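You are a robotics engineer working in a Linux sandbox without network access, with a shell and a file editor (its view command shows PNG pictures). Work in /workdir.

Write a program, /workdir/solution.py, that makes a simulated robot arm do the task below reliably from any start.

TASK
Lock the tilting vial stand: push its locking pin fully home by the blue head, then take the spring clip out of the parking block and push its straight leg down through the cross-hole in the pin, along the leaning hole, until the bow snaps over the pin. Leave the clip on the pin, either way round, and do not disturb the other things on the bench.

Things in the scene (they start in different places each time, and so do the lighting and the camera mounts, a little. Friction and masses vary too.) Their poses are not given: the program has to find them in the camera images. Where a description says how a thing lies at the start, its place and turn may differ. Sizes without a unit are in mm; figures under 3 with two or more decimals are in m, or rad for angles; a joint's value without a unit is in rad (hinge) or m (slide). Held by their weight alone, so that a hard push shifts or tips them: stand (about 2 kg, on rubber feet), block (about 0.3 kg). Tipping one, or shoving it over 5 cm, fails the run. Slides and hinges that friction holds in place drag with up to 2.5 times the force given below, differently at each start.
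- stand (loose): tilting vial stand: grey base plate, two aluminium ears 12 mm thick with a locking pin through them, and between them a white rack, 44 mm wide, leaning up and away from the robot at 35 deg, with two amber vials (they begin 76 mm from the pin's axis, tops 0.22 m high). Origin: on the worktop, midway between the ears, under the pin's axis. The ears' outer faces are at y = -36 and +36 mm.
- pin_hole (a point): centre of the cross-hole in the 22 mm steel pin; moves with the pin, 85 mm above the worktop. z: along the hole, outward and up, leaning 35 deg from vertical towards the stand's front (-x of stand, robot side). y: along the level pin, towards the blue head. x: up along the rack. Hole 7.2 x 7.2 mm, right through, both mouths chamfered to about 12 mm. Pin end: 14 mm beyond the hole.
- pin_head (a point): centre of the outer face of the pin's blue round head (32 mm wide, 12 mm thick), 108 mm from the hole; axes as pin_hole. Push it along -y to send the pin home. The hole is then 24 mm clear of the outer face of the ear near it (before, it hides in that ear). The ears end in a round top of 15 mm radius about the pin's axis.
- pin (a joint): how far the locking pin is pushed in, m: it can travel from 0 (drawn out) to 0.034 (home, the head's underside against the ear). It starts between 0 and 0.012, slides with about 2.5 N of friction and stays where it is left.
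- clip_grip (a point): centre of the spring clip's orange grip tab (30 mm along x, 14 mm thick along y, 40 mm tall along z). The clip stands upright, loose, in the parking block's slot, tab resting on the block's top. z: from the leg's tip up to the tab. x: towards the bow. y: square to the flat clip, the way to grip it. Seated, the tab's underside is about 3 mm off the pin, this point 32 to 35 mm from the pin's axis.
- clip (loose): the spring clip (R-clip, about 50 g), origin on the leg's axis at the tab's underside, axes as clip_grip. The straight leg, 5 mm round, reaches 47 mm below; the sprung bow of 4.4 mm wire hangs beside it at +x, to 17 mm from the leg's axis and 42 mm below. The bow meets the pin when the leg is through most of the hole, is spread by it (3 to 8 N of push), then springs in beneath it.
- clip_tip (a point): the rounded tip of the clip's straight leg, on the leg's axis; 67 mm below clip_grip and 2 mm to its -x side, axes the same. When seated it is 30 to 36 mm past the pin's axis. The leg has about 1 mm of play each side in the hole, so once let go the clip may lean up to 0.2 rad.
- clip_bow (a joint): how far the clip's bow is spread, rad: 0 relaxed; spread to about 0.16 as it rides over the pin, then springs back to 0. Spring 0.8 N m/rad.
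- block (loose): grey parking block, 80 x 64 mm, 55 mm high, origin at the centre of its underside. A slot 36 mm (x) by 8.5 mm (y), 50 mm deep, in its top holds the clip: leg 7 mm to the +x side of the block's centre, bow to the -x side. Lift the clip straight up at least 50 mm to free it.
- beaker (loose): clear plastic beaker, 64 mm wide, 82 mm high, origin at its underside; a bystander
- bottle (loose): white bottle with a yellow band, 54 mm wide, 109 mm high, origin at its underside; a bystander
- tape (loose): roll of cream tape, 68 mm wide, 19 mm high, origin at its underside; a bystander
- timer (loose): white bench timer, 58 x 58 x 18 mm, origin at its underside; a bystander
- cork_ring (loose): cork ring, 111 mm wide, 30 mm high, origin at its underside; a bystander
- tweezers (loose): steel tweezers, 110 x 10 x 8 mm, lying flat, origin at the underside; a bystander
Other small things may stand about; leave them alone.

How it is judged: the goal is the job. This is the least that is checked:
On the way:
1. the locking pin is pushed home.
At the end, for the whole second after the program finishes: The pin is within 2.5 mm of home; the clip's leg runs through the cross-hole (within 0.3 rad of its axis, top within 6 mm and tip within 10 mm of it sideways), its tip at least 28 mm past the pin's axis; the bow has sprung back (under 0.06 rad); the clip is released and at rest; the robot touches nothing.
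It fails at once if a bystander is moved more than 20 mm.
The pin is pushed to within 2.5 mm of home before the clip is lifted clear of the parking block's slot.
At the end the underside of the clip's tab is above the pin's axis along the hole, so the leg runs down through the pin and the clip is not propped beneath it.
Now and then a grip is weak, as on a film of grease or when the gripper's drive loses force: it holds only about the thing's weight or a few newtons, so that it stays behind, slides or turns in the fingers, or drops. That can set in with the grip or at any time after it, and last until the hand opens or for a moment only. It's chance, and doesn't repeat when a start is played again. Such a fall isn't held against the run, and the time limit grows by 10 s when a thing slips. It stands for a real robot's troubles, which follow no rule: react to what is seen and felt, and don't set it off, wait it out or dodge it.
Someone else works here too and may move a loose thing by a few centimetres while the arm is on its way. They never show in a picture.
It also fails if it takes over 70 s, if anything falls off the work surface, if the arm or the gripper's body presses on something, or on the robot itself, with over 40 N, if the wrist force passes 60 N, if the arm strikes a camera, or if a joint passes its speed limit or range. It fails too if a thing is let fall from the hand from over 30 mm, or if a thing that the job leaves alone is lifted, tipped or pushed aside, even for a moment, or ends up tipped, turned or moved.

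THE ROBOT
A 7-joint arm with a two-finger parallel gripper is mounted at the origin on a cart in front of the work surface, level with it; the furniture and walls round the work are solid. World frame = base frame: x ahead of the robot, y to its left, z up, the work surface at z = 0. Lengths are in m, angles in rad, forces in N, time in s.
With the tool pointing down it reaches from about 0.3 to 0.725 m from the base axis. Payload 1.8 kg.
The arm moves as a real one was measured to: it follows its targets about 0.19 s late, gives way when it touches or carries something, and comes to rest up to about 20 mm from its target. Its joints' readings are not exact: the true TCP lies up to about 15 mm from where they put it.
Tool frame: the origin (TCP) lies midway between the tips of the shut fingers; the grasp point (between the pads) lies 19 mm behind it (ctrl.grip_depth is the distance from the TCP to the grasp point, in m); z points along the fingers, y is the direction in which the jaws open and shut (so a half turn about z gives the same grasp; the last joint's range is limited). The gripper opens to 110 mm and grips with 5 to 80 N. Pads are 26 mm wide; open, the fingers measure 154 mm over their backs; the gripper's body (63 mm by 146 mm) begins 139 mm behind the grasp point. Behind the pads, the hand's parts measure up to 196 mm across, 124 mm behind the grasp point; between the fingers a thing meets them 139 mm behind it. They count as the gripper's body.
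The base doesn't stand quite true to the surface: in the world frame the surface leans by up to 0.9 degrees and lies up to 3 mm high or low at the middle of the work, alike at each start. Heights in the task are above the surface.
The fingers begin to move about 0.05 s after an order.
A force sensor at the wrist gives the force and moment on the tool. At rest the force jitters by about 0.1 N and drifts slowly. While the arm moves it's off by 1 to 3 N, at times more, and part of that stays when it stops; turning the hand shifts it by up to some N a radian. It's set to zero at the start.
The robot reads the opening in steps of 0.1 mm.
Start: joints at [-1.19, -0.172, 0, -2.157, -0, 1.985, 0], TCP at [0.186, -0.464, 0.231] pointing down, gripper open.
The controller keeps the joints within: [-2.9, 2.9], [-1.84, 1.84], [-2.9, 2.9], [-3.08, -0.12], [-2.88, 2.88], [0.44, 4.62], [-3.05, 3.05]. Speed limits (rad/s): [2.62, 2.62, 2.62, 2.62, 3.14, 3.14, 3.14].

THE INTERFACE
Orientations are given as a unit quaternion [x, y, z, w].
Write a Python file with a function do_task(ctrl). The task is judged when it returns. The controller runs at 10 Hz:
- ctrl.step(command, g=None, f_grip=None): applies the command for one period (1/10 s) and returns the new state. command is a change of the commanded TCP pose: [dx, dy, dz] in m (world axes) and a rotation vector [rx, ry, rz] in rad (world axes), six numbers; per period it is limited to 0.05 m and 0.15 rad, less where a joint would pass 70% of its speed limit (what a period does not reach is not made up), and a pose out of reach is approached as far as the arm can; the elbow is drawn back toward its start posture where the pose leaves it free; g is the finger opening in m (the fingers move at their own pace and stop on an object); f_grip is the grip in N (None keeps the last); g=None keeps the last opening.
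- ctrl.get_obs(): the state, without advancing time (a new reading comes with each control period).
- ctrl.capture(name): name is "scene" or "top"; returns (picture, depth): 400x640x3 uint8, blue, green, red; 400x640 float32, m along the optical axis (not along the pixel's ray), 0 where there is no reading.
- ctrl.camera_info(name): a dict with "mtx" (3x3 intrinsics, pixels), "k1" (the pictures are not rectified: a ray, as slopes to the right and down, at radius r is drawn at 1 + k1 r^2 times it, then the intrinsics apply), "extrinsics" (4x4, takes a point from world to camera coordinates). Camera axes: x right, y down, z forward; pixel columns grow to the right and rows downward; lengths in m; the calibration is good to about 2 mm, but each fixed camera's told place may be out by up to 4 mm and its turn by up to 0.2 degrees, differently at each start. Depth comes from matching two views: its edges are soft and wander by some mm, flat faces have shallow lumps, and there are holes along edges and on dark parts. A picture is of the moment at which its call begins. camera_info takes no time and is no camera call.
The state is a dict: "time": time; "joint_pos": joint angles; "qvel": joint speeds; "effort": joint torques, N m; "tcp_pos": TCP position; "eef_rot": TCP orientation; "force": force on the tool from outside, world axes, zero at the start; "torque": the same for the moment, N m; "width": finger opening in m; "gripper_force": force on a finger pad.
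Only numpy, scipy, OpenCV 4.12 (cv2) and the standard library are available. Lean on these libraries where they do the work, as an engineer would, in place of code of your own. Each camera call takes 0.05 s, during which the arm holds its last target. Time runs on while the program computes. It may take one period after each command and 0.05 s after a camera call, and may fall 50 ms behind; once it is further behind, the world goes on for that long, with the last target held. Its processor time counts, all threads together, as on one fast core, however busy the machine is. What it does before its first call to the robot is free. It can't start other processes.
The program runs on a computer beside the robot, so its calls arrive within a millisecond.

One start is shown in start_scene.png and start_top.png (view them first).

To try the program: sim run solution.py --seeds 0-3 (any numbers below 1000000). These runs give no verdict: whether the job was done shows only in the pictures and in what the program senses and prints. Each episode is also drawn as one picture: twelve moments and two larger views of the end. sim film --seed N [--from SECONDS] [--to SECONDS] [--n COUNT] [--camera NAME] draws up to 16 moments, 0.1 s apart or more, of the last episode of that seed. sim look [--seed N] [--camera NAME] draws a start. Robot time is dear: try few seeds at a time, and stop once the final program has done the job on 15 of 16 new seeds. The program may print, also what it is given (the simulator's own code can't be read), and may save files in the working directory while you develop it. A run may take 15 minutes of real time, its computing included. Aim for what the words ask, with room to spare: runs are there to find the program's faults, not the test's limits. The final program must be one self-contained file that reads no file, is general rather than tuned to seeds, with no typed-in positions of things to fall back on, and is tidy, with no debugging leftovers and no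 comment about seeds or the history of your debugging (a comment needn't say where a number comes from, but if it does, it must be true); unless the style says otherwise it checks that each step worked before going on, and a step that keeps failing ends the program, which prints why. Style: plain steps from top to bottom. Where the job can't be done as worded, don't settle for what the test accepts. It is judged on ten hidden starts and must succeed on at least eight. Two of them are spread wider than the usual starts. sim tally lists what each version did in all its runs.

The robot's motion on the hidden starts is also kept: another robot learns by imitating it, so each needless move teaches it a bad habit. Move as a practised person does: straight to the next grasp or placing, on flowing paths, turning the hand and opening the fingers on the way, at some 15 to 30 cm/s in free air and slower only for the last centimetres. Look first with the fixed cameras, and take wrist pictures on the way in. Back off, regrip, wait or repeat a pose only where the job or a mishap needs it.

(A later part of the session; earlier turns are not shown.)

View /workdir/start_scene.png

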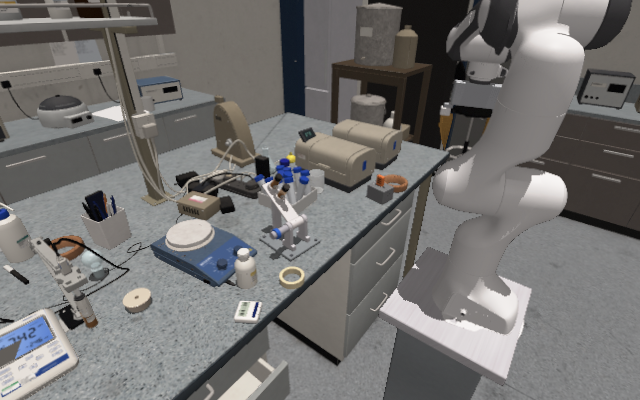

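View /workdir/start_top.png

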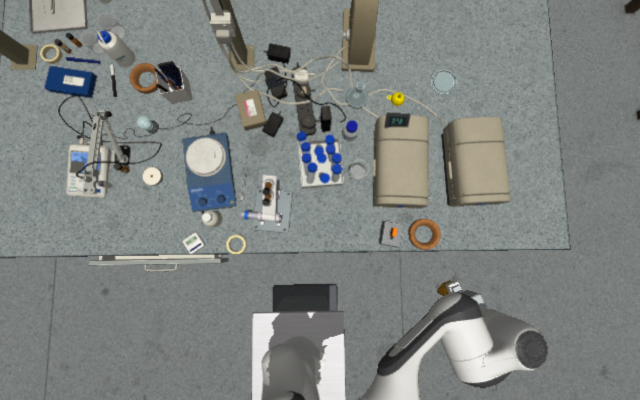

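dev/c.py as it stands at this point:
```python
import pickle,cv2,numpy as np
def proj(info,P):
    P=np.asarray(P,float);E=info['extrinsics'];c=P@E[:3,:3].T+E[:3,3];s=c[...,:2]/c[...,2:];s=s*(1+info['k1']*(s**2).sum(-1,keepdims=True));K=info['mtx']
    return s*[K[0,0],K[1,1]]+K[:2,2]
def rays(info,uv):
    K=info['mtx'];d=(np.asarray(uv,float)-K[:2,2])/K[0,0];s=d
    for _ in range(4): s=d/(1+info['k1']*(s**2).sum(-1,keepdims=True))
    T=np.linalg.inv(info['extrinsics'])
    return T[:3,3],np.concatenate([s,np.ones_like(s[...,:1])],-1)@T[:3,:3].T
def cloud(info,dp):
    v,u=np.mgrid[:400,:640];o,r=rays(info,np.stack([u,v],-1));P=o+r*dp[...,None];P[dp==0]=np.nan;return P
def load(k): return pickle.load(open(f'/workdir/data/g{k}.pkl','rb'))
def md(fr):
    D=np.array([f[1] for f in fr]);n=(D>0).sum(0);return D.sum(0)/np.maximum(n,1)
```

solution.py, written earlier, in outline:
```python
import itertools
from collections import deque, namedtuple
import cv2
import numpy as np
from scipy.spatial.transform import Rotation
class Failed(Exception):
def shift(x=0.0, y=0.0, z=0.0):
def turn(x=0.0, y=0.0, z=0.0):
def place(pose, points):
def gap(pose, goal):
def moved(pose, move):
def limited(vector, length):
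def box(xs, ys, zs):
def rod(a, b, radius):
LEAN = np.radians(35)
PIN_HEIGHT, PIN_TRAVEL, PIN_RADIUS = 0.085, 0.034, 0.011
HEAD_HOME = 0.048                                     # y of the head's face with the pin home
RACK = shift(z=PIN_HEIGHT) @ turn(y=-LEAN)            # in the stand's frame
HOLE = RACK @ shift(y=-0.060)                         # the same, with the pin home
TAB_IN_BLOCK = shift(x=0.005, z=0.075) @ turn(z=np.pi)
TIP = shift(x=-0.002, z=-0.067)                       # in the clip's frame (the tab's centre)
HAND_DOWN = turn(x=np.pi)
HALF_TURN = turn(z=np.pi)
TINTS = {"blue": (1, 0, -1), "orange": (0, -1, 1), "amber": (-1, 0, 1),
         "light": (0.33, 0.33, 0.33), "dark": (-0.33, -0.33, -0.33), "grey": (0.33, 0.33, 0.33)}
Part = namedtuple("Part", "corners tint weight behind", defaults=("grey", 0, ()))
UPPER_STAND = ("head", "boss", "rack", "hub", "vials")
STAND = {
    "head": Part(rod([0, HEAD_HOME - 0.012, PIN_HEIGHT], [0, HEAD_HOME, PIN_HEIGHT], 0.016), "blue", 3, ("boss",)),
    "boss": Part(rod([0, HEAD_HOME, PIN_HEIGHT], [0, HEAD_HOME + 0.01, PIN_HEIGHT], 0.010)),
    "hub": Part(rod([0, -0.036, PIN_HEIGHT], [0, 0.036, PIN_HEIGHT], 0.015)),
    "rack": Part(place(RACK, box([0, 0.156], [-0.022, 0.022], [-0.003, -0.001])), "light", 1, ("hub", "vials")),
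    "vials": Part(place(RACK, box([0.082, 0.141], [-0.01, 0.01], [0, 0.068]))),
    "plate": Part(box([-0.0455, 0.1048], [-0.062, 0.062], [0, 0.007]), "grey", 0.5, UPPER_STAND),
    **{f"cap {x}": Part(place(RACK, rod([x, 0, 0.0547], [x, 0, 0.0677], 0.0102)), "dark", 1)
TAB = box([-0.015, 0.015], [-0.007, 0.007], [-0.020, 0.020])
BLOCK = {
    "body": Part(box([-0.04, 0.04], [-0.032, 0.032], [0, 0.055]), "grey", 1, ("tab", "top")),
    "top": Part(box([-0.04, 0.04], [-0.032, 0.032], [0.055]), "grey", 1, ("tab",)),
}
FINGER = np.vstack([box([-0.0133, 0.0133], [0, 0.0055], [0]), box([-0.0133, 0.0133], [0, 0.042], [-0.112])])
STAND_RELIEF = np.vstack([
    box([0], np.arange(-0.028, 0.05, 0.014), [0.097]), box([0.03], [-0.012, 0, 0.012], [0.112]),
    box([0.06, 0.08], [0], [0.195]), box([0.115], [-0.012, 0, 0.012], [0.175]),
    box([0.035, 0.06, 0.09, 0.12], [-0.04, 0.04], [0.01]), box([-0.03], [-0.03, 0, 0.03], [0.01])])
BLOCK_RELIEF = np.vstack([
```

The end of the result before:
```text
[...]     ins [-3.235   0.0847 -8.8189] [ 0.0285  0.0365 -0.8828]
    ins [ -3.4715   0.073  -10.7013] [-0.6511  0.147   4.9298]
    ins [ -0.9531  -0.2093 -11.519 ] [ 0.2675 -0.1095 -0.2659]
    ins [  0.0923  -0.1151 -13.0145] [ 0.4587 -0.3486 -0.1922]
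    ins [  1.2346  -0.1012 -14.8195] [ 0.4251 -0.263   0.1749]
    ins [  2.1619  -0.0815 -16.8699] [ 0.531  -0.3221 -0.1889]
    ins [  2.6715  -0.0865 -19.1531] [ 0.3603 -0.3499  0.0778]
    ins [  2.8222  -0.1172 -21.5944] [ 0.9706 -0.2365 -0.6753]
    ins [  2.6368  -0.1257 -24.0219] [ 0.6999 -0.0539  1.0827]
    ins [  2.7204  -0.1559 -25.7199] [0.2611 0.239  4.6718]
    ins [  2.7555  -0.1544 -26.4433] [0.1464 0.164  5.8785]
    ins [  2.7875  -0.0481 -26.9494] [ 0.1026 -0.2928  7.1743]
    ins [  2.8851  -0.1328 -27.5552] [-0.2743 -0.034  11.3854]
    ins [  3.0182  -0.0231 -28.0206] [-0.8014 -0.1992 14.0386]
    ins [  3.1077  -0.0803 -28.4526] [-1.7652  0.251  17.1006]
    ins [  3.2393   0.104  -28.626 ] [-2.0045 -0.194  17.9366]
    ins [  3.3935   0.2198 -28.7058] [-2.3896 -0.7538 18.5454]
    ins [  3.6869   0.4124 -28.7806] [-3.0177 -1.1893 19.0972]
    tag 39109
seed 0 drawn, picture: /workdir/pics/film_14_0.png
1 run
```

```bash
cd /workdir; cat > dev/pl.py <<'E'
import pickle,sys,numpy as np,cv2
sys.path.insert(0,'/workdir');import solution as S
from c import proj
np.set_printoptions(suppress=True,linewidth=220,precision=1)
log,caps,I=pickle.load(open(f'/workdir/data/r{sys.argv[1]}.pkl','rb'))
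if len(sys.argv)>2:
  for i,l in enumerate(log):
    o=l['o']
    if float(sys.argv[2])<=o['time']<=float(sys.argv[3]): print('%.2f'%o['time'],l['target'][:3,3]*1e3,(o['tcp_pos']-l['target'][:3,3])*1e3,o['force'],l['fr'][[0,1,3,5]]*1e3,l['trim'][[0,1,3,5]]*1e3,(o['joint_pos']-log[i-1]['o']['joint_pos'])[[0,1,3,5]]*1e3,'%.1f'%(o['width']*1e3))
T=[]
for n,k,(im,dp) in caps:
    if k==0: continue
    o=log[k-1]['o'];u,v=proj(I[n],o['tcp_pos']-[0,0,.02]).astype(int);h=32
    a=cv2.resize(np.pad(im,((h,h),(h,h),(0,0)))[v:v+2*h,u:u+2*h],None,fx=5,fy=5,interpolation=cv2.INTER_CUBIC);cv2.putText(a,'%.1f'%o['time'],(4,16),0,.6,(0,255,255),2);T.append(a)
T=T[-36:];T+=[T[0]*0]*(-len(T)%6)
cv2.imwrite('/workdir/pics/v.png',np.vstack([np.hstack(T[i:i+6]) for i in range(0,len(T),6)]))
E
python3 dev/pl.py 39109 2.5 19
```

View /workdir/pics/v.png

```text
2.58 [395.4   0.  178.7] [-18.9 -43.9   5.3] [-1.  -0.3  0.5] [  2.  21. -17.  20.] [-0.6 -2.7 -2.6  0.7] [ 51.4   0.2 -12.   36. ] 0.4
2.68 [405.4  22.  176.3] [-22.3 -43.8   3.4] [-1.1  0.  -0.5] [  2.  21. -17.  20.] [-0.6 -2.6 -2.5  0.6] [ 49.8   9.2 -10.2  34.7] 0.4
2.78 [413.8  40.6 174.3] [-24.6 -41.3  -1.6] [ 0.3 -0.  -1.9] [  2.   21.  -16.3  20. ] [-0.6 -2.4 -2.3  0.6] [47.9 27.1 -6.5 43.2] 0.4
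2.88 [420.6  63.3 170.8] [-24.1 -44.6  -3.8] [-0.5 -1.2 -0.1] [ 2.  21.  -2.2 20. ] [-0.7 -2.3 -2.2  0.7] [42.9 35.8 -0.5 49.1] 0.4
2.98 [425.6  89.6 165.7] [-21.1 -52.7  -2.5] [-1.1 -1.9 -0.7] [ 2. 21. 17. 20.] [-0.7 -2.1 -2.1  0.6] [33.5 34.8  3.  50.3] 0.4
3.08 [430.2 116.5 160.3] [-15.3 -59.4   3.8] [-0.2 -0.1  0.1] [ 2. 21. 17. 20.] [-0.8 -2.  -1.9  0.5] [22.7 33.8 16.2 43.4] 0.4
3.18 [434.4 140.8 155.5] [ -9.1 -59.2  11.1] [-0.6 -1.4 -0.2] [ 2. 21. 17. 20.] [-0.8 -1.9 -1.8  0.4] [17.6 36.  26.9 35.9] 0.4
3.28 [437.8 160.8 151.5] [ -5.5 -52.2  14.3] [ 0.2 -0.6 -0. ] [ 2. 21. 17. 20.] [-0.6 -1.6 -1.6  0.1] [14.3 40.  27.8 32.9] 0.4
3.38 [440.4 176.4 148.4] [ -4.1 -41.8  13.7] [-0.9  0.1 -0.8] [ 2. 21. 17. 20.] [-0.4 -1.3 -1.2 -0.1] [ 9.5 42.3 25.2 31.4] 0.4
3.48 [442.3 187.5 146.1] [ -3.6 -30.4  11.1] [-0.7  1.4 -0.8] [-2. 21. 17. 20.] [-0.3 -0.7 -0.7 -0.4] [ 4.5 41.  22.3 28. ] 0.4
3.68 [445.6 195.3 139.2] [ -3.8 -11.1  10.4] [-0.8  0.3 -0.3] [-2. 21. 17. 20.] [-0.7 -0.1 -0.  -0.9] [ 1.  63.4 32.4 36. ] 0.4
3.78 [450.  199.2 127.9] [ -6.  -10.   19.3] [-0.7 -0.9  0.7] [-2. 21. 17. 20.] [-1.2 -0.5 -0.2 -1.4] [-0.  21.7  7.  16.8] 0.4
3.88 [455.1 199.6 113.8] [-8.4 -5.7 28.6] [-0.4 -0.1  0.7] [-2.  21.   7.7 20. ] [-1.5 -0.3 -0.  -1.8] [-1.  29.2  2.7 31.9] 0.4
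3.98 [460.  200.  100.1] [-10.7  -3.2  32.2] [-1.7  0.3  1. ] [-2.  21.   7.1 20. ] [-1.9  0.1  0.4 -2.1] [-13.   42.    0.   43.2] 0.4
4.08 [463.4 200.3  90.8] [-10.5  -3.6  27.6] [-0.6 -0.9 -0. ] [-2.  21.  15.3 20. ] [-2.7  0.8  1.1 -2.3] [-30.5  54.8  -0.   51.7] 0.4
4.18 [463.4 200.3  90.8] [-6.7 -4.3 13.5] [-0.3 -1.5 -0.9] [-2. 21. 17. 20.] [-5.5  3.6  3.9 -1.5] [-38.2  57.8   0.2  53.7] 0.4
4.28 [463.4 200.3  90.8] [-4.4 -2.8  3.3] [-0.7 -0.6 -1.4] [-2.  21.  17.  18.7] [-8.3  6.4  6.7 -2.1] [-22.4  46.9   3.7  35.3] 0.4
4.38 [463.4 200.3  90.8] [-2.6  0.8 -1. ] [-1.1 -0.3 -0.9] [-2.  21.  17.  14.7] [-11.1   9.2   9.5  -4.1] [-6.7 28.1  7.7 14.2] 0.4
4.58 [463.9 197.4  90.6] [-1.3  9.8 -1.2] [-0.5  0.3 -0.2] [ 2.  21.   0.5 20. ] [-13.3   8.2  11.8  -6.3] [-0.7 16.2 11.8  1.9] 0.4
4.68 [464.5 194.4  90.4] [-0.9 11.1 -0.8] [-1.  -0.3  0.6] [  2.   20.7 -17.   20. ] [-15.6   6.   10.5  -8.6] [1.7 1.  0.  0. ] 0.4
4.78 [465.  191.5  90.2] [-2.   8.3 -2.9] [-0.8 -0.4 -0. ] [  2.   20.4 -17.   20. ] [-17.8   3.7   8.8 -10.4] [ 6.3  3.5 -5.3 -0. ] 0.4
4.88 [465.6 188.5  89.9] [-5.6  3.3 -7.7] [-0.5 -1.1 -0.1] [  2.  20. -17.  20.] [-19.6   1.5   7.9 -11.6] [  6.5   4.2 -10.4  -0. ] 0.4
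4.98 [466.1 185.6  89.7] [ -8.4   0.1 -11. ] [-0.4 -0.7 -0.4] [  2.   19.6 -17.   20. ] [-19.6  -0.7   9.  -12. ] [ 7.7  3.  -8.   0. ] 0.4
5.08 [466.7 182.7  89.5] [ -9.5  -0.6 -11.7] [-0.9 -0.7 -0.7] [  2.   19.2 -17.   20. ] [-18.4  -3.   11.3 -11.7] [10.   0.8 -4.2 -0. ] 0.4
5.18 [467.3 179.7  89.3] [ -9.6   1.4 -10.7] [-1.4  0.3 -0.8] [  2.   18.7 -17.   20. ] [-17.   -5.2  13.5 -10.8] [12.8  0.1 -0.9  0. ] 0.4
5.28 [467.8 176.8  89.1] [-9.1  4.6 -9.1] [-1.1  0.2 -0.4] [  2.  18. -17.  20.] [-16.5  -7.5  15.7  -9. ] [13.3  0.   0.   1.5] 0.4
5.38 [468.4 173.8  88.9] [-7.9  7.1 -7.1] [-2.2  1.1  0.3] [  2.   16.9 -17.   20. ] [-17.2  -9.7  17.2  -7. ] [11.5 -0.  -0.   3.1] 0.4
5.48 [468.9 170.9  88.7] [-6.5  9.6 -5. ] [-2.6  1.8  0.3] [  2.   15.8 -17.   20. ] [-18.5 -11.9  17.9  -5.1] [10.9 -0.   0.   4. ] 0.4
5.58 [469.5 167.9  88.5] [-5.  11.9 -2.9] [-2.8  2.4  0.5] [  2.   14.6 -17.   20. ] [-20.2 -14.2  17.9  -3.6] [10.3 -0.  -0.   4. ] 0.4
5.68 [470.  165.   88.2] [-3.3 12.9 -0.9] [-2.4  2.8  0.9] [  2.   13.5 -17.   20. ] [-22.2 -16.4  17.2  -2.6] [ 8.5 -0.  -0.   3.4] 0.4
5.78 [470.6 162.1  88. ] [-1.5 12.6  0.7] [-2.6  1.9  0.9] [  2.   13.8 -17.   20. ] [-23.8 -18.1  15.8  -1.9] [ 7.  -0.  -0.8  3.2] 0.4
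5.88 [471.1 159.1  87.8] [-0.3 11.3  1.7] [-2.8  2.   1.3] [  2.   15.5 -17.   20. ] [-24.7 -19.3  14.   -1.5] [ 6.5  0.  -2.1  2.9] 0.4
5.98 [471.7 156.2  87.6] [0.1 9.5 1.9] [-2.7  2.5  1.6] [  2.   18.7 -17.   20. ] [-24.7 -20.1  12.2  -1.2] [ 6.7 -0.  -3.4  2.3] 0.4
6.08 [472.3 153.2  87.4] [0.3 8.  1.9] [-3.   2.8  1.8] [  2.  21. -17.  20.] [-23.8 -20.4  10.6  -1. ] [ 7.3  0.  -3.9  3.1] 0.4
6.18 [472.8 150.3  87.2] [0.3 6.9 2.1] [-3.1  2.3  2.9] [  2.  21. -17.  20.] [-22.3 -20.3   9.5  -1. ] [ 7.8  0.  -3.6  3. ] 0.4
6.28 [473.4 147.4  87. ] [0.2 7.1 2.3] [-4.5  6.2  2.5] [  2.  21. -17.  20.] [-20.5 -19.8   8.9  -1.3] [ 9.7  0.2 -2.8  2.7] 0.4
6.38 [473.9 144.4  86.8] [-0.6 10.1  2.7] [-2.5  6.   1.4] [  2.  21. -17.  20.] [-19.2 -19.    8.6  -1.8] [12.6  0.2 -1.8  1.8] 0.4
6.48 [474.5 141.5  86.5] [-1.2 13.   2.9] [-2.7  6.7  1.5] [  2.  21. -17.  20.] [-19.3 -17.9   8.2  -2.3] [12.2  1.2 -1.3  2.1] 0.4
6.58 [475.  138.5  86.3] [-1.7 15.8  3. ] [-3.7  8.1  2.5] [  2.  21. -17.  20.] [-20.7 -16.8   7.7  -2.8] [11.6  2.  -0.7  1.8] 0.4
6.68 [475.6 135.6  86.1] [-2.1 18.4  3.1] [-3.8  8.8  3.4] [  2.  21. -17.  20.] [-22.9 -16.    6.8  -3.3] [10.9  1.6 -0.5  1. ] 0.4
6.78 [474.  136.5  90. ] [-0.1 15.2 -0.8] [-4.7  8.6  3.1] [  2. -21. -17. -20.] [-24.8 -15.5   5.8  -3.6] [ 7.6  0.5 -1.1  0.6] 0.4
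6.88 [470.3 141.3  97.9] [ 4.8  6.4 -8.2] [-3.2  7.1  0.8] [  2. -21. -17. -20.] [-25.5 -15.3   5.4  -3.7] [ 4.4 -0.6 -0.7 -0.5] 0.4
6.98 [464.8 149.6 109.1] [ 10.6  -5.7 -17.7] [-1.9  5.5  0.1] [  2. -21. -17. -20.] [-25.8 -15.5   5.1  -3.9] [ 4.9 -7.5 -0.3 -9.7] 0.4
7.08 [459.2 157.9 120.3] [ 14.4 -16.3 -23.9] [-0.5  0.5 -0.7] [  2. -21. -17. -20.] [-25.7 -15.8   4.8  -4.3] [  7.2 -22.8   0.  -26.9] 0.4
7.18 [453.8 166.1 131.4] [ 17.  -27.1 -26.2] [-0.6 -1.  -0.2] [  2. -21. -17. -20.] [-25.3 -16.2   4.4  -4.7] [  7.7 -38.7   0.  -43.1] 0.4
7.28 [448.9 168.3 142.4] [ 17.3 -26.2 -25.7] [-0.3 -1.  -0.8] [  2. -21. -17. -20.] [-24.7 -16.8   3.9  -5.2] [ 16.8 -47.2  -0.  -47.5] 0.4
7.38 [444.8 164.6 152.8] [ 15.7 -16.7 -23.6] [-1.   0.6 -0. ] [  2. -21. -17. -20.] [-24.2 -17.4   3.4  -5.8] [ 25.1 -50.   -0.  -49. ] 0.4
7.48 [441.7 155.1 162.1] [ 13.6  -4.8 -20.1] [-1.1  1.3 -0.3] [  2. -21. -17. -20.] [-23.7 -17.8   3.1  -6.2] [ 24.7 -49.2  -0.  -48.7] 0.4
7.58 [439.9 140.1 169.4] [ 11.8   6.6 -15.3] [-0.2  0.9 -0.4] [  2. -21. -17. -20.] [-23.4 -18.1   3.   -6.3] [ 17.9 -46.4  -1.5 -44.4] 0.4
7.68 [439.9 120.3 173.6] [ 9.4 16.3 -9.2] [-2.   1.   0.4] [  2. -21. -17. -20.] [-23.2 -18.2   2.8  -6.2] [ 10.3 -43.2  -6.2 -36.5] 0.4
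7.78 [441.7  99.8 173.6] [ 6.4 20.5 -1.3] [-0.7  1.  -0.2] [ -2.  -21.  -17.    9.3] [-22.9 -18.2   2.6  -6.1] [  2.  -38.1 -11.  -26.1] 0.4
7.98 [443.2  77.5 171.9] [ 8.1 10.8 10.1] [-1.5 -1.7  0.5] [ -2.   -2.4  -8.7 -20. ] [-22.8 -18.2   2.4  -6. ] [  0.  -44.7 -24.8  -3.8] 9.6
8.08 [444.4  53.5 168.5] [ 3.9 25.2 10.5] [-0.9  1.2  0.1] [ -2.  21.  17. -20.] [-22.6 -18.1   2.5  -6.1] [ -1.8  -2.9  -3.7 -13.6] 41.5
8.18 [445.5  29.  164.5] [-2.4 34.7  8.5] [-1.9  1.3 -0.7] [ -2.  21.  17. -20.] [-22.5 -17.9   2.5  -6.2] [ -8.2   4.3   3.3 -30.9] 48.9
8.28 [446.5   4.6 160.6] [-5.7 39.3  8.8] [-0.8  0.4 -0.9] [ -2.  21.  17. -20.] [-22.4 -17.8   2.6  -6.3] [-15.5  17.4  21.5 -42.1] 49.9
8.38 [447.5 -19.9 156.6] [-6.5 40.4 10.7] [-1.6 -0.6  0.8] [ -2.  21.  17. -20.] [-22.3 -17.7   2.8  -6.3] [-21.2  32.   38.7 -48.8] 50.0
8.48 [448.6 -44.4 152.6] [-6.3 40.  12.6] [-1.5 -0.7  1.1] [ -2.  21.  17. -20.] [-22.1 -17.6   2.9  -6.4] [-22.9  43.7  49.1 -49.9] 50.0
8.58 [449.6 -68.8 148.6] [-6.1 39.2 13.6] [-0.7 -0.3 -0.8] [ -2.  21.  17. -20.] [-22.  -17.4   3.   -6.5] [-22.6  52.   54.6 -48.9] 50.0
8.68 [450.7 -93.3 144.6] [-6.4 38.5 13.7] [-0.7 -1.2 -0.7] [ -2.  21.  17. -20.] [-21.9 -17.3   3.1  -6.6] [-21.8  57.2  57.9 -47.4] 50.0
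8.78 [ 451.7 -117.8  140.7] [-7.  37.8 13.5] [ 1.  -0.2 -0.1] [ -2.  21.  17. -20.] [-21.8 -17.2   3.3  -6.8] [-21.3  60.6  60.6 -46.3] 50.0
8.88 [ 452.7 -142.2  136.7] [-7.8 37.3 13.1] [-1.2 -0.5 -0.5] [ -2.  21.  17. -20.] [-21.6 -17.1   3.4  -6.9] [-21.1  63.   63.2 -45.5] 50.0
8.98 [ 453.7 -165.9  132.8] [-8.7 35.9 12.7] [-1.2 -1.   1.1] [ -2.  21.  17. -20.] [-21.5 -16.9   3.5  -7. ] [-21.   64.8  65.8 -44.9] 50.0
9.08 [ 454.6 -185.5  129.6] [-9.3 30.9 11.8] [-2.  -1.6  0.9] [ -2.  21.  17. -20.] [-21.3 -16.8   3.7  -7.2] [-20.9  65.8  67.7 -43.7] 50.0
9.18 [ 455.2 -201.1  127.1] [-9.5 23.3 10.2] [-0.6 -1.4  0.2] [ -2.  21.  17. -20.] [-21.  -16.5   4.   -7.5] [-20.2  64.5  66.4 -39.9] 50.0
9.28 [ 455.7 -212.8  125.2] [-9.4 14.8  7.9] [-0.4 -1.4 -0. ] [ -2.  21.  17. -20.] [-20.6 -16.    4.5  -8. ] [-18.4  59.1  60.6 -34.3] 50.0
9.48 [ 455.6 -220.8  119.1] [-6.7 -2.8  6.5] [-0.7 -1.4  0.5] [ -2.  21.  17. -20.] [-19.9 -15.3   5.1  -8.6] [-25.3  86.1  86.6 -43.9] 50.0
9.58 [ 454.8 -224.7  109.4] [-5.  -4.  13.2] [-0.4 -0.6  0.9] [-2.  21.  -9.8 20. ] [-19.2 -16.    4.4  -9.1] [-4.4 22.6 20.  -8.3] 50.0
9.68 [ 453.5 -225.5   97.5] [-5.7 -6.5 19. ] [-0.3 -0.8  1.1] [ -2.  21. -17.  20.] [-18.7 -16.    4.8  -9.6] [-4.2 17.8  6.2  0.3] 50.0
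9.78 [ 452.3 -226.3   85.5] [-8.4 -7.4 20.8] [-0.9 -0.5  0.8] [ -2.  21. -17.  20.] [-18.1 -15.4   5.4 -10.2] [-4.8 20.6 -1.1  6.4] 50.0
9.88 [ 451.5 -226.8   77.7] [-9.8 -8.6 15.8] [-1.2 -1.1  0.1] [ -2.  21. -17.  20.] [-17.1 -14.4   6.4 -11. ] [-4.7 23.  -6.5 21.3] 50.0
9.98 [ 451.3 -227.    75.6] [-11.4  -9.1   5. ] [-2.  -0.3 -0.9] [  0.7  21.  -17.   20. ] [-14.6 -13.7   8.9 -11.7] [-5.7 21.6 -8.4 24.2] 50.0
10.08 [ 451.3 -227.    75.6] [-11.8  -7.8  -4.2] [-1.2 -0.6 -1.1] [  2.   17.  -11.4  19.3] [-11.8 -15.7  11.7 -12.1] [-4.6 16.1 -4.9 16.4] 50.0
10.18 [ 451.3 -227.    75.6] [-8.6 -4.6 -7.1] [-1.2 -0.2 -1.1] [ 2.  11.4 -6.2 19.4] [ -9.  -18.5  14.3 -12. ] [-1.5  6.1 -0.3  8.9] 50.0
10.28 [ 451.3 -227.    75.6] [-2.5 -1.7 -5.6] [-1.4 -0.7 -0.5] [ 2.   5.8 -3.  18.8] [ -7.1 -21.3  15.9 -12.3] [-0.1 -1.2  2.4  7.1] 40.8
10.38 [ 451.3 -227.    75.6] [ 4.8 -0.8 -1.4] [-0.4 -0.7 -0.9] [ 2.   0.2 -1.9 14.7] [ -6.7 -24.1  16.4 -14.4] [-0.9 -3.1  6.9  4.4] 12.3
10.48 [ 451.3 -227.    75.6] [ 9.7 -0.   3.2] [ 0.  -0.3 -0.3] [ 0.7 -5.3 -5.7  9.1] [ -7.3 -26.9  14.6 -17.2] [-2.6 -6.2  4.3  0.4] 12.2
10.58 [ 451.3 -227.    75.6] [11.9 -0.1  7.1] [-0.8  0.2  0.1] [ -1.8  -6.7 -11.3   3.5] [ -8.6 -27.5  11.8 -20. ] [-3.7 -7.5  0.4 -0. ] 12.2
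10.78 [ 452.1 -227.    81.5] [ 8.9 -4.5  3.6] [-1.7 -0.6 -0.8] [  0.7 -21.   17.  -20. ] [ -9.3 -26.6  10.4 -21.4] [-11.9  -5.3  -0.   -3.5] 12.2
10.88 [ 453.8 -227.    93.4] [ 6.8 -6.  -5.5] [-1.7 -0.5 -2. ] [  2. -21.  17. -20.] [ -9.2 -26.1   9.8 -21.9] [-4.1 -4.3  2.  -5. ] 12.2
10.98 [ 456.  -227.   108.1] [  7.1  -5.7 -10.5] [-1.1 -0.7 -1.6] [  2. -21.  17. -20.] [ -9.  -25.7   9.4 -22.3] [ -2.  -12.8  10.7 -19.3] 12.2
11.08 [ 458.1 -227.   122.9] [  8.3  -4.1 -10.9] [-1.3 -1.5 -1.9] [  2. -21.  17. -20.] [ -8.9 -25.3   9.  -22.3] [ -0.1 -19.   15.6 -29.2] 12.2
11.18 [ 460.3 -227.   137.7] [ 9.4 -3.1 -9.2] [-1.5 -0.  -1.4] [  2. -21.  17. -20.] [ -8.9 -24.9   8.6 -22.1] [ -0.7 -21.7  17.2 -31.3] 12.2
11.28 [ 462.  -227.   149.4] [10.4 -2.6 -4. ] [-1.3 -0.5 -0. ] [  2. -21.  17. -20.] [ -9.  -24.3   8.1 -21.5] [ -1.6 -21.6  17.8 -31.2] 12.2
11.48 [ 462.7 -222.3  159.5] [11.7 -7.1 11.7] [-0.2 -0.7  0.5] [  2. -21. -17. -20.] [ -9.1 -23.8   7.5 -20.9] [ -3.9 -34.7  24.9 -47.1] 12.2
11.58 [ 462.3 -212.8  167.9] [  7.8 -14.8   6.7] [-1.5 -0.7 -0.3] [  2. -21. -17.  20.] [ -9.2 -23.3   7.1 -20.5] [ -2.   -9.6  -1.4 -15.4] 12.2
11.68 [ 460.9 -198.7  174.4] [  6.8 -24.7   0.9] [-1.  -2.  -0.6] [  2. -21. -17.  20.] [ -9.3 -23.1   6.8 -20.2] [ -2.1 -11.4 -11.4  -0.3] 12.2
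11.78 [ 458.5 -180.   178.7] [ 10.4 -34.8   0.1] [-0.2 -2.4 -0.7] [  2. -21. -17.  20.] [ -9.2 -22.9   6.6 -20. ] [ -0.3 -23.9 -20.4  11. ] 12.2
11.88 [ 455.  -157.2  180.7] [ 15.9 -44.    3.7] [-0.7 -2.4 -1.3] [  2. -21. -17.  20.] [ -9.2 -22.9   6.5 -19.9] [ -0.  -41.8 -37.9  24.1] 12.2
11.98 [ 451.5 -134.3  182.7] [ 20.1 -48.2   7.3] [ 0.4 -1.4 -0. ] [  2. -21. -17.  20.] [ -9.2 -23.    6.4 -19.8] [  0.  -59.4 -59.5  38.4] 12.2
12.08 [ 448.  -111.4  184.7] [ 21.5 -49.3   9.8] [ 0.2 -0.8 -0.7] [  2. -21. -17.  20.] [ -9.2 -23.2   6.3 -19.7] [  2.  -72.5 -77.1  48.2] 12.2
12.18 [444.5 -88.6 186.7] [ 21.1 -48.6  11. ] [-0.1 -0.9  0.3] [  2. -21. -17.  20.] [ -9.2 -23.3   6.1 -19.6] [  9.1 -79.3 -86.   52.9] 12.2
12.28 [441.  -65.7 188.7] [ 19.9 -47.2  11.2] [-0.8 -0.1 -0.9] [  2. -21. -17.  20.] [ -9.2 -23.4   6.  -19.4] [ 14.8 -81.3 -88.5  55.6] 12.2
12.38 [437.6 -43.9 190.6] [ 18.4 -44.6  10.6] [-1.3  0.2 -1.1] [  2. -21. -17.  20.] [ -9.2 -23.5   5.9 -19.3] [ 19.2 -80.7 -87.7  57.2] 12.2
12.48 [434.9 -25.8 192.2] [ 16.3 -39.1   9.8] [-1.8  0.9 -0.2] [  2. -21. -17.  20.] [ -9.2 -23.7   5.7 -19.1] [ 23.  -78.7 -84.5  57.2] 12.2
12.58 [432.7 -11.4 193.5] [ 13.3 -32.    9. ] [-1.2  0.6 -0.9] [  2. -21. -17.  20.] [ -9.2 -24.    5.4 -18.8] [ 25.2 -74.2 -77.9  53.1] 12.2
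12.68 [431.   -0.8 194.4] [  9.7 -24.8   8.1] [-1.6 -0.3 -1. ] [  2. -21. -17.  20.] [ -9.2 -24.5   4.9 -18.3] [ 24.7 -66.  -67.6  45.9] 12.2
12.78 [432.    6.4 192.1] [  4.1 -18.7  10.3] [-2.2  0.5 -0.5] [  2. -21. -17.  20.] [ -8.9 -25.1   4.  -17.5] [ 21.3 -55.  -55.3  37.6] 12.2
12.88 [435.2   9.8 186.9] [ -2.1 -13.   14.8] [-1.9  0.5  0.4] [  2.  21. -17.  20.] [ -8.2 -24.7   2.9 -16.3] [ 17.  -40.2 -43.   33.5] 12.2
12.98 [439.7  10.3 180.3] [-9.7 -7.8 15. ] [-0.8 -0.4  0.4] [  2.  21. -17.  20.] [ -7.3 -23.7   1.9 -15.3] [ 13.2 -14.3 -32.7  30.7] 12.2
13.08 [443.3  10.7 175. ] [-15.9  -6.2   8.6] [-0.6 -0.2 -1. ] [  2.   21.  -13.7  20. ] [ -6.  -22.4   1.7 -14. ] [ 10.   11.5 -24.4  34.3] 12.2
13.18 [443.3  10.7 175. ] [-15.   -5.7  -0.9] [-1.3 -0.1 -1.4] [ 2.  21.  -8.1 20. ] [ -3.2 -19.6   4.5 -11.2] [  7.4  25.1 -10.9  34.8] 12.2
13.28 [443.3  10.7 175. ] [-12.   -4.9  -6.2] [-0.7 -0.4 -1.8] [ 2.  21.  -2.5 20. ] [ -0.4 -16.8   7.3  -8.4] [ 5.8 25.2 -0.4 26.4] 12.2
13.48 [447.9   8.8 175.4] [-11.3  -1.7  -6.4] [-1.6  0.1 -1.5] [-2. 21. 17. 20.] [  1.3 -15.2   9.   -6.8] [ 5.2 17.7  6.3 19.4] 12.2
13.58 [447.9   8.8 175.4] [-6.1 -1.8 -0.9] [-1.1 -0.6 -1.2] [ 1.8 21.  17.  17.8] [  3.2 -12.4  11.8  -7.9] [0.  2.2 9.5 4.5] 12.2
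13.68 [447.9   8.8 175.4] [ 0.5 -1.4  6.2] [-0.  -0.3 -0.1] [ 2.  21.  17.  14.1] [ 4.9 -9.6 14.6 -9.7] [-0.   4.9 15.5  1.1] 12.2
13.88 [448.2   7.4 175.3] [ 5.3  0.8 10. ] [-0.8 -0.4 -0.7] [-2.  21.  17.  18.8] [  6.1  -6.9  16.2 -11.2] [ 0.1 11.2 15.  -0. ] 12.2
13.98 [448.2   7.4 175.3] [5.3 0.5 9. ] [-0.9 -0.2 -0.1] [-1.  21.  12.2 16. ] [  6.5  -4.1  13.8 -12.6] [0.  3.8 1.2 0. ] 12.2
14.08 [448.2   7.4 175.3] [ 4.8 -0.2  7.4] [-0.9 -0.3 -0.2] [-0.2 21.   7.  13.6] [  7.   -1.3  11.2 -13.8] [ 0.1  3.8  0.  -0. ] 12.2
14.18 [449.3   7.6 173.7] [ 2.7 -0.6  6.2] [-1.  -0.3 -0.4] [ 2.  21.   6.2 20. ] [  7.4   0.4   8.9 -14.7] [ 0.8  6.4  0.  -0. ] 12.2
14.28 [450.4   7.8 172. ] [ 0.3 -0.2  4. ] [-0.6 -0.5 -0.8] [ 2.  21.   5.9 20. ] [  7.7   0.5   6.6 -15.3] [ 2.   8.6 -0.   0. ] 12.2
14.38 [451.5   8.  170.4] [-2.3  0.7  1.6] [-0.6 -0.9 -0.8] [ 2.  21.   6.1 20. ] [  7.7  -1.4   4.4 -15.1] [2.8 9.1 0.  0. ] 12.2
14.48 [452.6   8.2 168.7] [-4.2  1.3 -0.1] [-0.9 -0.2 -0.8] [ 2. 21.  7. 20.] [  7.4  -3.9   2.3 -13. ] [2.5 8.5 0.  1.9] 12.2
14.58 [453.8   8.4 167.1] [-4.7  1.4 -0.4] [-0.6 -0.3 -1.2] [ 2.  21.   8.8 20. ] [  7.   -6.4   0.4 -10.5] [ 2.1  7.6 -0.   6.8] 12.2
14.68 [454.9   8.6 165.4] [-4.3  1.1  0.4] [-0.9 -0.3 -0.8] [ 2.  21.  11.5 20. ] [ 6.7 -8.9 -1.3 -8. ] [ 1.9  6.6 -0.   9.7] 12.2
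14.78 [456.    8.8 163.8] [-3.4  0.7  1.8] [-0.8 -0.3 -0.4] [ 2. 21. 15. 20.] [  6.4 -11.   -2.7  -5.5] [ 1.9  5.7  0.  10.8] 12.2
14.88 [457.1   9.  162.1] [-2.2  0.2  3.7] [-1.  -0.8 -1.1] [ 2. 21. 17. 20.] [  6.4 -12.1  -3.9  -3. ] [ 2.1  5.1 -0.  11.5] 12.2
14.98 [458.2   9.2 160.5] [-1.1 -0.2  5.6] [-1.1 -0.3 -0.9] [ 2. 21. 17. 20.] [  6.5 -12.2  -4.8  -1.4] [ 2.3  4.9  0.  11.2] 12.2
15.08 [459.3   9.4 158.8] [-0.6 -0.4  6.8] [-1.1 -0.1 -0.5] [ 2. 21. 17. 20.] [  6.6 -11.1  -5.4  -0.8] [ 2.4  5.7 -0.   9.7] 12.2
15.18 [460.4   9.6 157.2] [-0.6 -0.5  7.1] [-0.9 -0.1 -0.6] [ 2. 21. 17. 20.] [ 6.7 -9.1 -5.8 -0.9] [2.5 7.1 0.  8.4] 12.2
15.28 [461.5   9.7 155.5] [-1.1 -0.5  6.5] [-0.7 -0.2 -0.7] [ 2. 21. 17. 20.] [ 6.9 -6.6 -5.8 -1.2] [ 2.6  8.7 -0.   7.8] 12.2
15.38 [462.7   9.9 153.9] [-1.8 -0.6  5.4] [-0.8 -0.7 -0.6] [ 2. 21. 17. 20.] [ 7.1 -4.2 -5.5 -1.5] [ 2.7  9.8 -0.   7.8] 12.2
15.48 [463.8  10.1 152.2] [-2.5 -0.6  4. ] [-1.1 -0.4 -0.4] [ 2. 21. 17. 20.] [ 7.3 -2.1 -4.9 -1.8] [ 2.8 10.4 -0.   8.1] 12.2
15.58 [464.9  10.3 150.6] [-3.2 -0.6  2.7] [-0.7 -0.9 -0.8] [ 2. 21. 17. 20.] [ 7.4 -0.5 -3.9 -2.2] [ 2.9 10.5 -0.   8.4] 12.2
15.68 [466.   10.5 148.9] [-3.8 -0.6  1.6] [-0.3 -0.4 -1. ] [ 2. 21. 17. 20.] [ 7.6  0.4 -2.5 -2.8] [ 2.9 10.   0.   8.6] 12.2
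15.78 [467.1  10.7 147.3] [-4.3 -0.6  0.9] [-0.4 -0.1 -0.9] [ 2. 21. 17. 20.] [ 7.7  1.  -0.8 -3.7] [ 3.   9.2 -0.   8.6] 12.2
15.88 [468.2  10.9 145.6] [-4.6 -0.7  0.8] [-4.2 -0.7  3.5] [ 2. 21. 17. 20.] [ 7.8  1.3  1.4 -5. ] [3.  7.7 0.2 8. ] 12.2
15.98 [469.3  11.1 144. ] [-3.4 -0.7  3.1] [-0.6 -0.3 -0.2] [ 2. 21. 17. 20.] [ 7.9  2.   3.8 -6.3] [3.1 5.  2.2 7.8] 12.2
16.08 [470.5  11.3 142.3] [-2.9 -0.5  4. ] [-0.4 -0.5 -0.1] [ 2. 21. 17. 20.] [ 8.1  3.9  6.1 -7.7] [3.2 7.6 2.8 6. ] 12.2
16.18 [471.6  11.5 140.7] [-2.2 -0.4  4.8] [-0.6 -0.5  0.2] [ 2. 21. 17. 20.] [ 8.2  6.1  7.9 -8.6] [3.3 9.2 3.5 6.8] 12.2
16.28 [472.7  11.7 139. ] [-1.4 -0.2  5.3] [-0.3 -0.5 -0. ] [ 2. 21. 17. 20.] [ 8.3  8.1  9.  -9.3] [ 3.5 10.3  3.9  6.8] 12.2
16.38 [473.8  11.9 137.4] [-0.8 -0.1  5.4] [-0.6 -0.6  0.1] [ 2. 21. 17. 20.] [ 8.4  9.7  9.3 -9.8] [ 3.5 11.   3.8  7. ] 12.2
16.48 [474.9  12.1 135.7] [-0.4 -0.1  5.1] [ 0.3 -0.3 -0.2] [ 2. 21. 17. 20.] [  8.4  10.5   9.  -10.2] [ 3.6 11.3  3.3  7.4] 12.2
16.58 [476.   12.2 134.1] [-0.2 -0.1  4.7] [-1.  -0.3  1.1] [ 2. 21. 17. 20.] [  8.4  10.6   8.1 -10.6] [ 3.7 10.9  2.7  7.3] 12.2
16.68 [477.1  12.4 132.4] [-0.3 -0.2  5. ] [-3.4 -0.4  3.8] [ 2. 21. 17. 20.] [  8.4   9.9   6.8 -10.9] [3.4 7.7 2.1 5.4] 12.2
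16.78 [478.2  12.6 130.8] [-1.  -0.3  6. ] [-4.1 -0.6  4.8] [ 2. 21. 17. 20.] [  8.5   9.6   5.4 -10.7] [2.9 3.2 0.7 2.5] 12.2
16.88 [479.4  12.8 129.1] [-1.8 -0.4  7.3] [-4.8 -1.2  5.8] [ 2. 21. 17. 20.] [ 8.9 11.   4.3 -8.9] [ 3.1  2.  -0.   2.5] 12.2
16.98 [480.5  13.  127.5] [-2.6 -0.7  8.5] [-7.5 -1.4  9.1] [ 2. 21. 17. 20.] [ 9.5 13.6  3.8 -6.4] [3.  2.5 0.  3.3] 12.2
17.08 [481.6  13.2 125.8] [-3.4 -0.7  9.8] [-9.4 -1.9 11. ] [ 2. 21. 17. 20.] [10.4 16.1  3.8 -3.9] [3.3 1.9 0.  2.5] 12.2
17.18 [481.6  13.2 125.8] [-3.1 -0.8  9.5] [-11.9  -1.9  12.9] [ 2. 21. 17. 20.] [11.7 18.9  4.4 -1.1] [3.1 1.8 0.  2.4] 12.2
17.28 [481.6  13.2 125.8] [-2.9 -0.6  9.4] [-12.5  -2.5  13.5] [ 2. 21. 17. 20.] [13.2 21.7  5.6  1.7] [ 2.6  0.7 -0.   1.1] 12.2
17.38 [481.6  13.2 125.8] [-2.8 -0.5  9.4] [-13.1  -3.1  13.8] [ 2. 21. 17. 20.] [14.8 24.5  7.3  4.5] [ 1.4  0.3 -0.   0.7] 12.2
17.48 [481.6  13.2 125.8] [-2.6 -0.3  9.5] [-13.8  -3.7  13.9] [ 2. 21. 17. 20.] [16.3 27.3  9.1  7.3] [0.9 0.3 0.  1. ] 12.2
17.68 [481.6  13.2 125.8] [-2.   0.3  8.8] [-1.6 -0.7  1. ] [ 2. 21. 17. 20.] [17.5 30.1 11.  10.1] [2.5 3.6 0.  5. ] 21.4
17.78 [481.6  13.2 125.8] [-0.4  2.9  3.8] [-1.1 -0.3 -0.1] [ 2. 21. 17. 20.] [18.  32.9 12.9 12.9] [ 9.1 20.6  1.  19.8] 32.4
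17.88 [481.6  13.2 125.8] [ 0.7  4.8 -2.2] [-0.5  0.4 -0.6] [-2. 21. 17. 20.] [15.9 35.7 14.5 13.9] [ 6.9 23.1  3.6 14.8] 33.8
17.98 [479.   13.2 131.2] [  4.4   4.8 -11.4] [-0.6 -0.2 -0.1] [ -2.  -21.  -13.7 -20. ] [14.5 34.3 14.6 12.5] [ 1.3 16.4  4.8  7.5] 34.0
18.08 [473.8  13.1 142.1] [  8.3   5.1 -23.9] [-0.2 -0.4 -0.4] [ -2. -21. -17. -20.] [14.  33.7 14.3 12. ] [ 0.   2.4  0.5 -3.7] 34.0
18.18 [467.4  13.  155.6] [ 10.9   6.9 -36.9] [-0.9 -0.9 -1.6] [ -2. -21. -17. -20.] [13.6 33.3 14.  11.6] [ -0.5 -11.   -0.  -22.3] 34.0
18.28 [460.9  12.9 169.1] [ 12.7   8.7 -44.5] [ 0.  -0.4 -1.2] [ -2. -21. -17. -20.] [13.2 32.9 13.6 11.2] [ -4.1 -30.3   0.  -40. ] 34.0
18.38 [455.9  12.8 179.6] [ 12.9   9.9 -43. ] [ 0.3 -0.2  0.3] [ -2. -21. -17. -20.] [12.6 32.4 13.  10.6] [ -8.8 -48.9  -0.  -53.2] 34.0
18.48 [452.9  12.8 185.9] [ 11.1  10.7 -34.2] [-0.8 -1.  -0.7] [ -2. -21. -17. -20.] [11.4 31.2 11.8  9.4] [ -9.9 -58.   -0.  -56.6] 34.0
18.58 [452.5  12.8 186.8] [  7.   11.3 -21.1] [-1.2  0.1  1. ] [ -2. -21. -17. -20.] [ 8.7 28.4  9.1  6.7] [ -7.8 -54.2  -1.6 -47.5] 34.0
```

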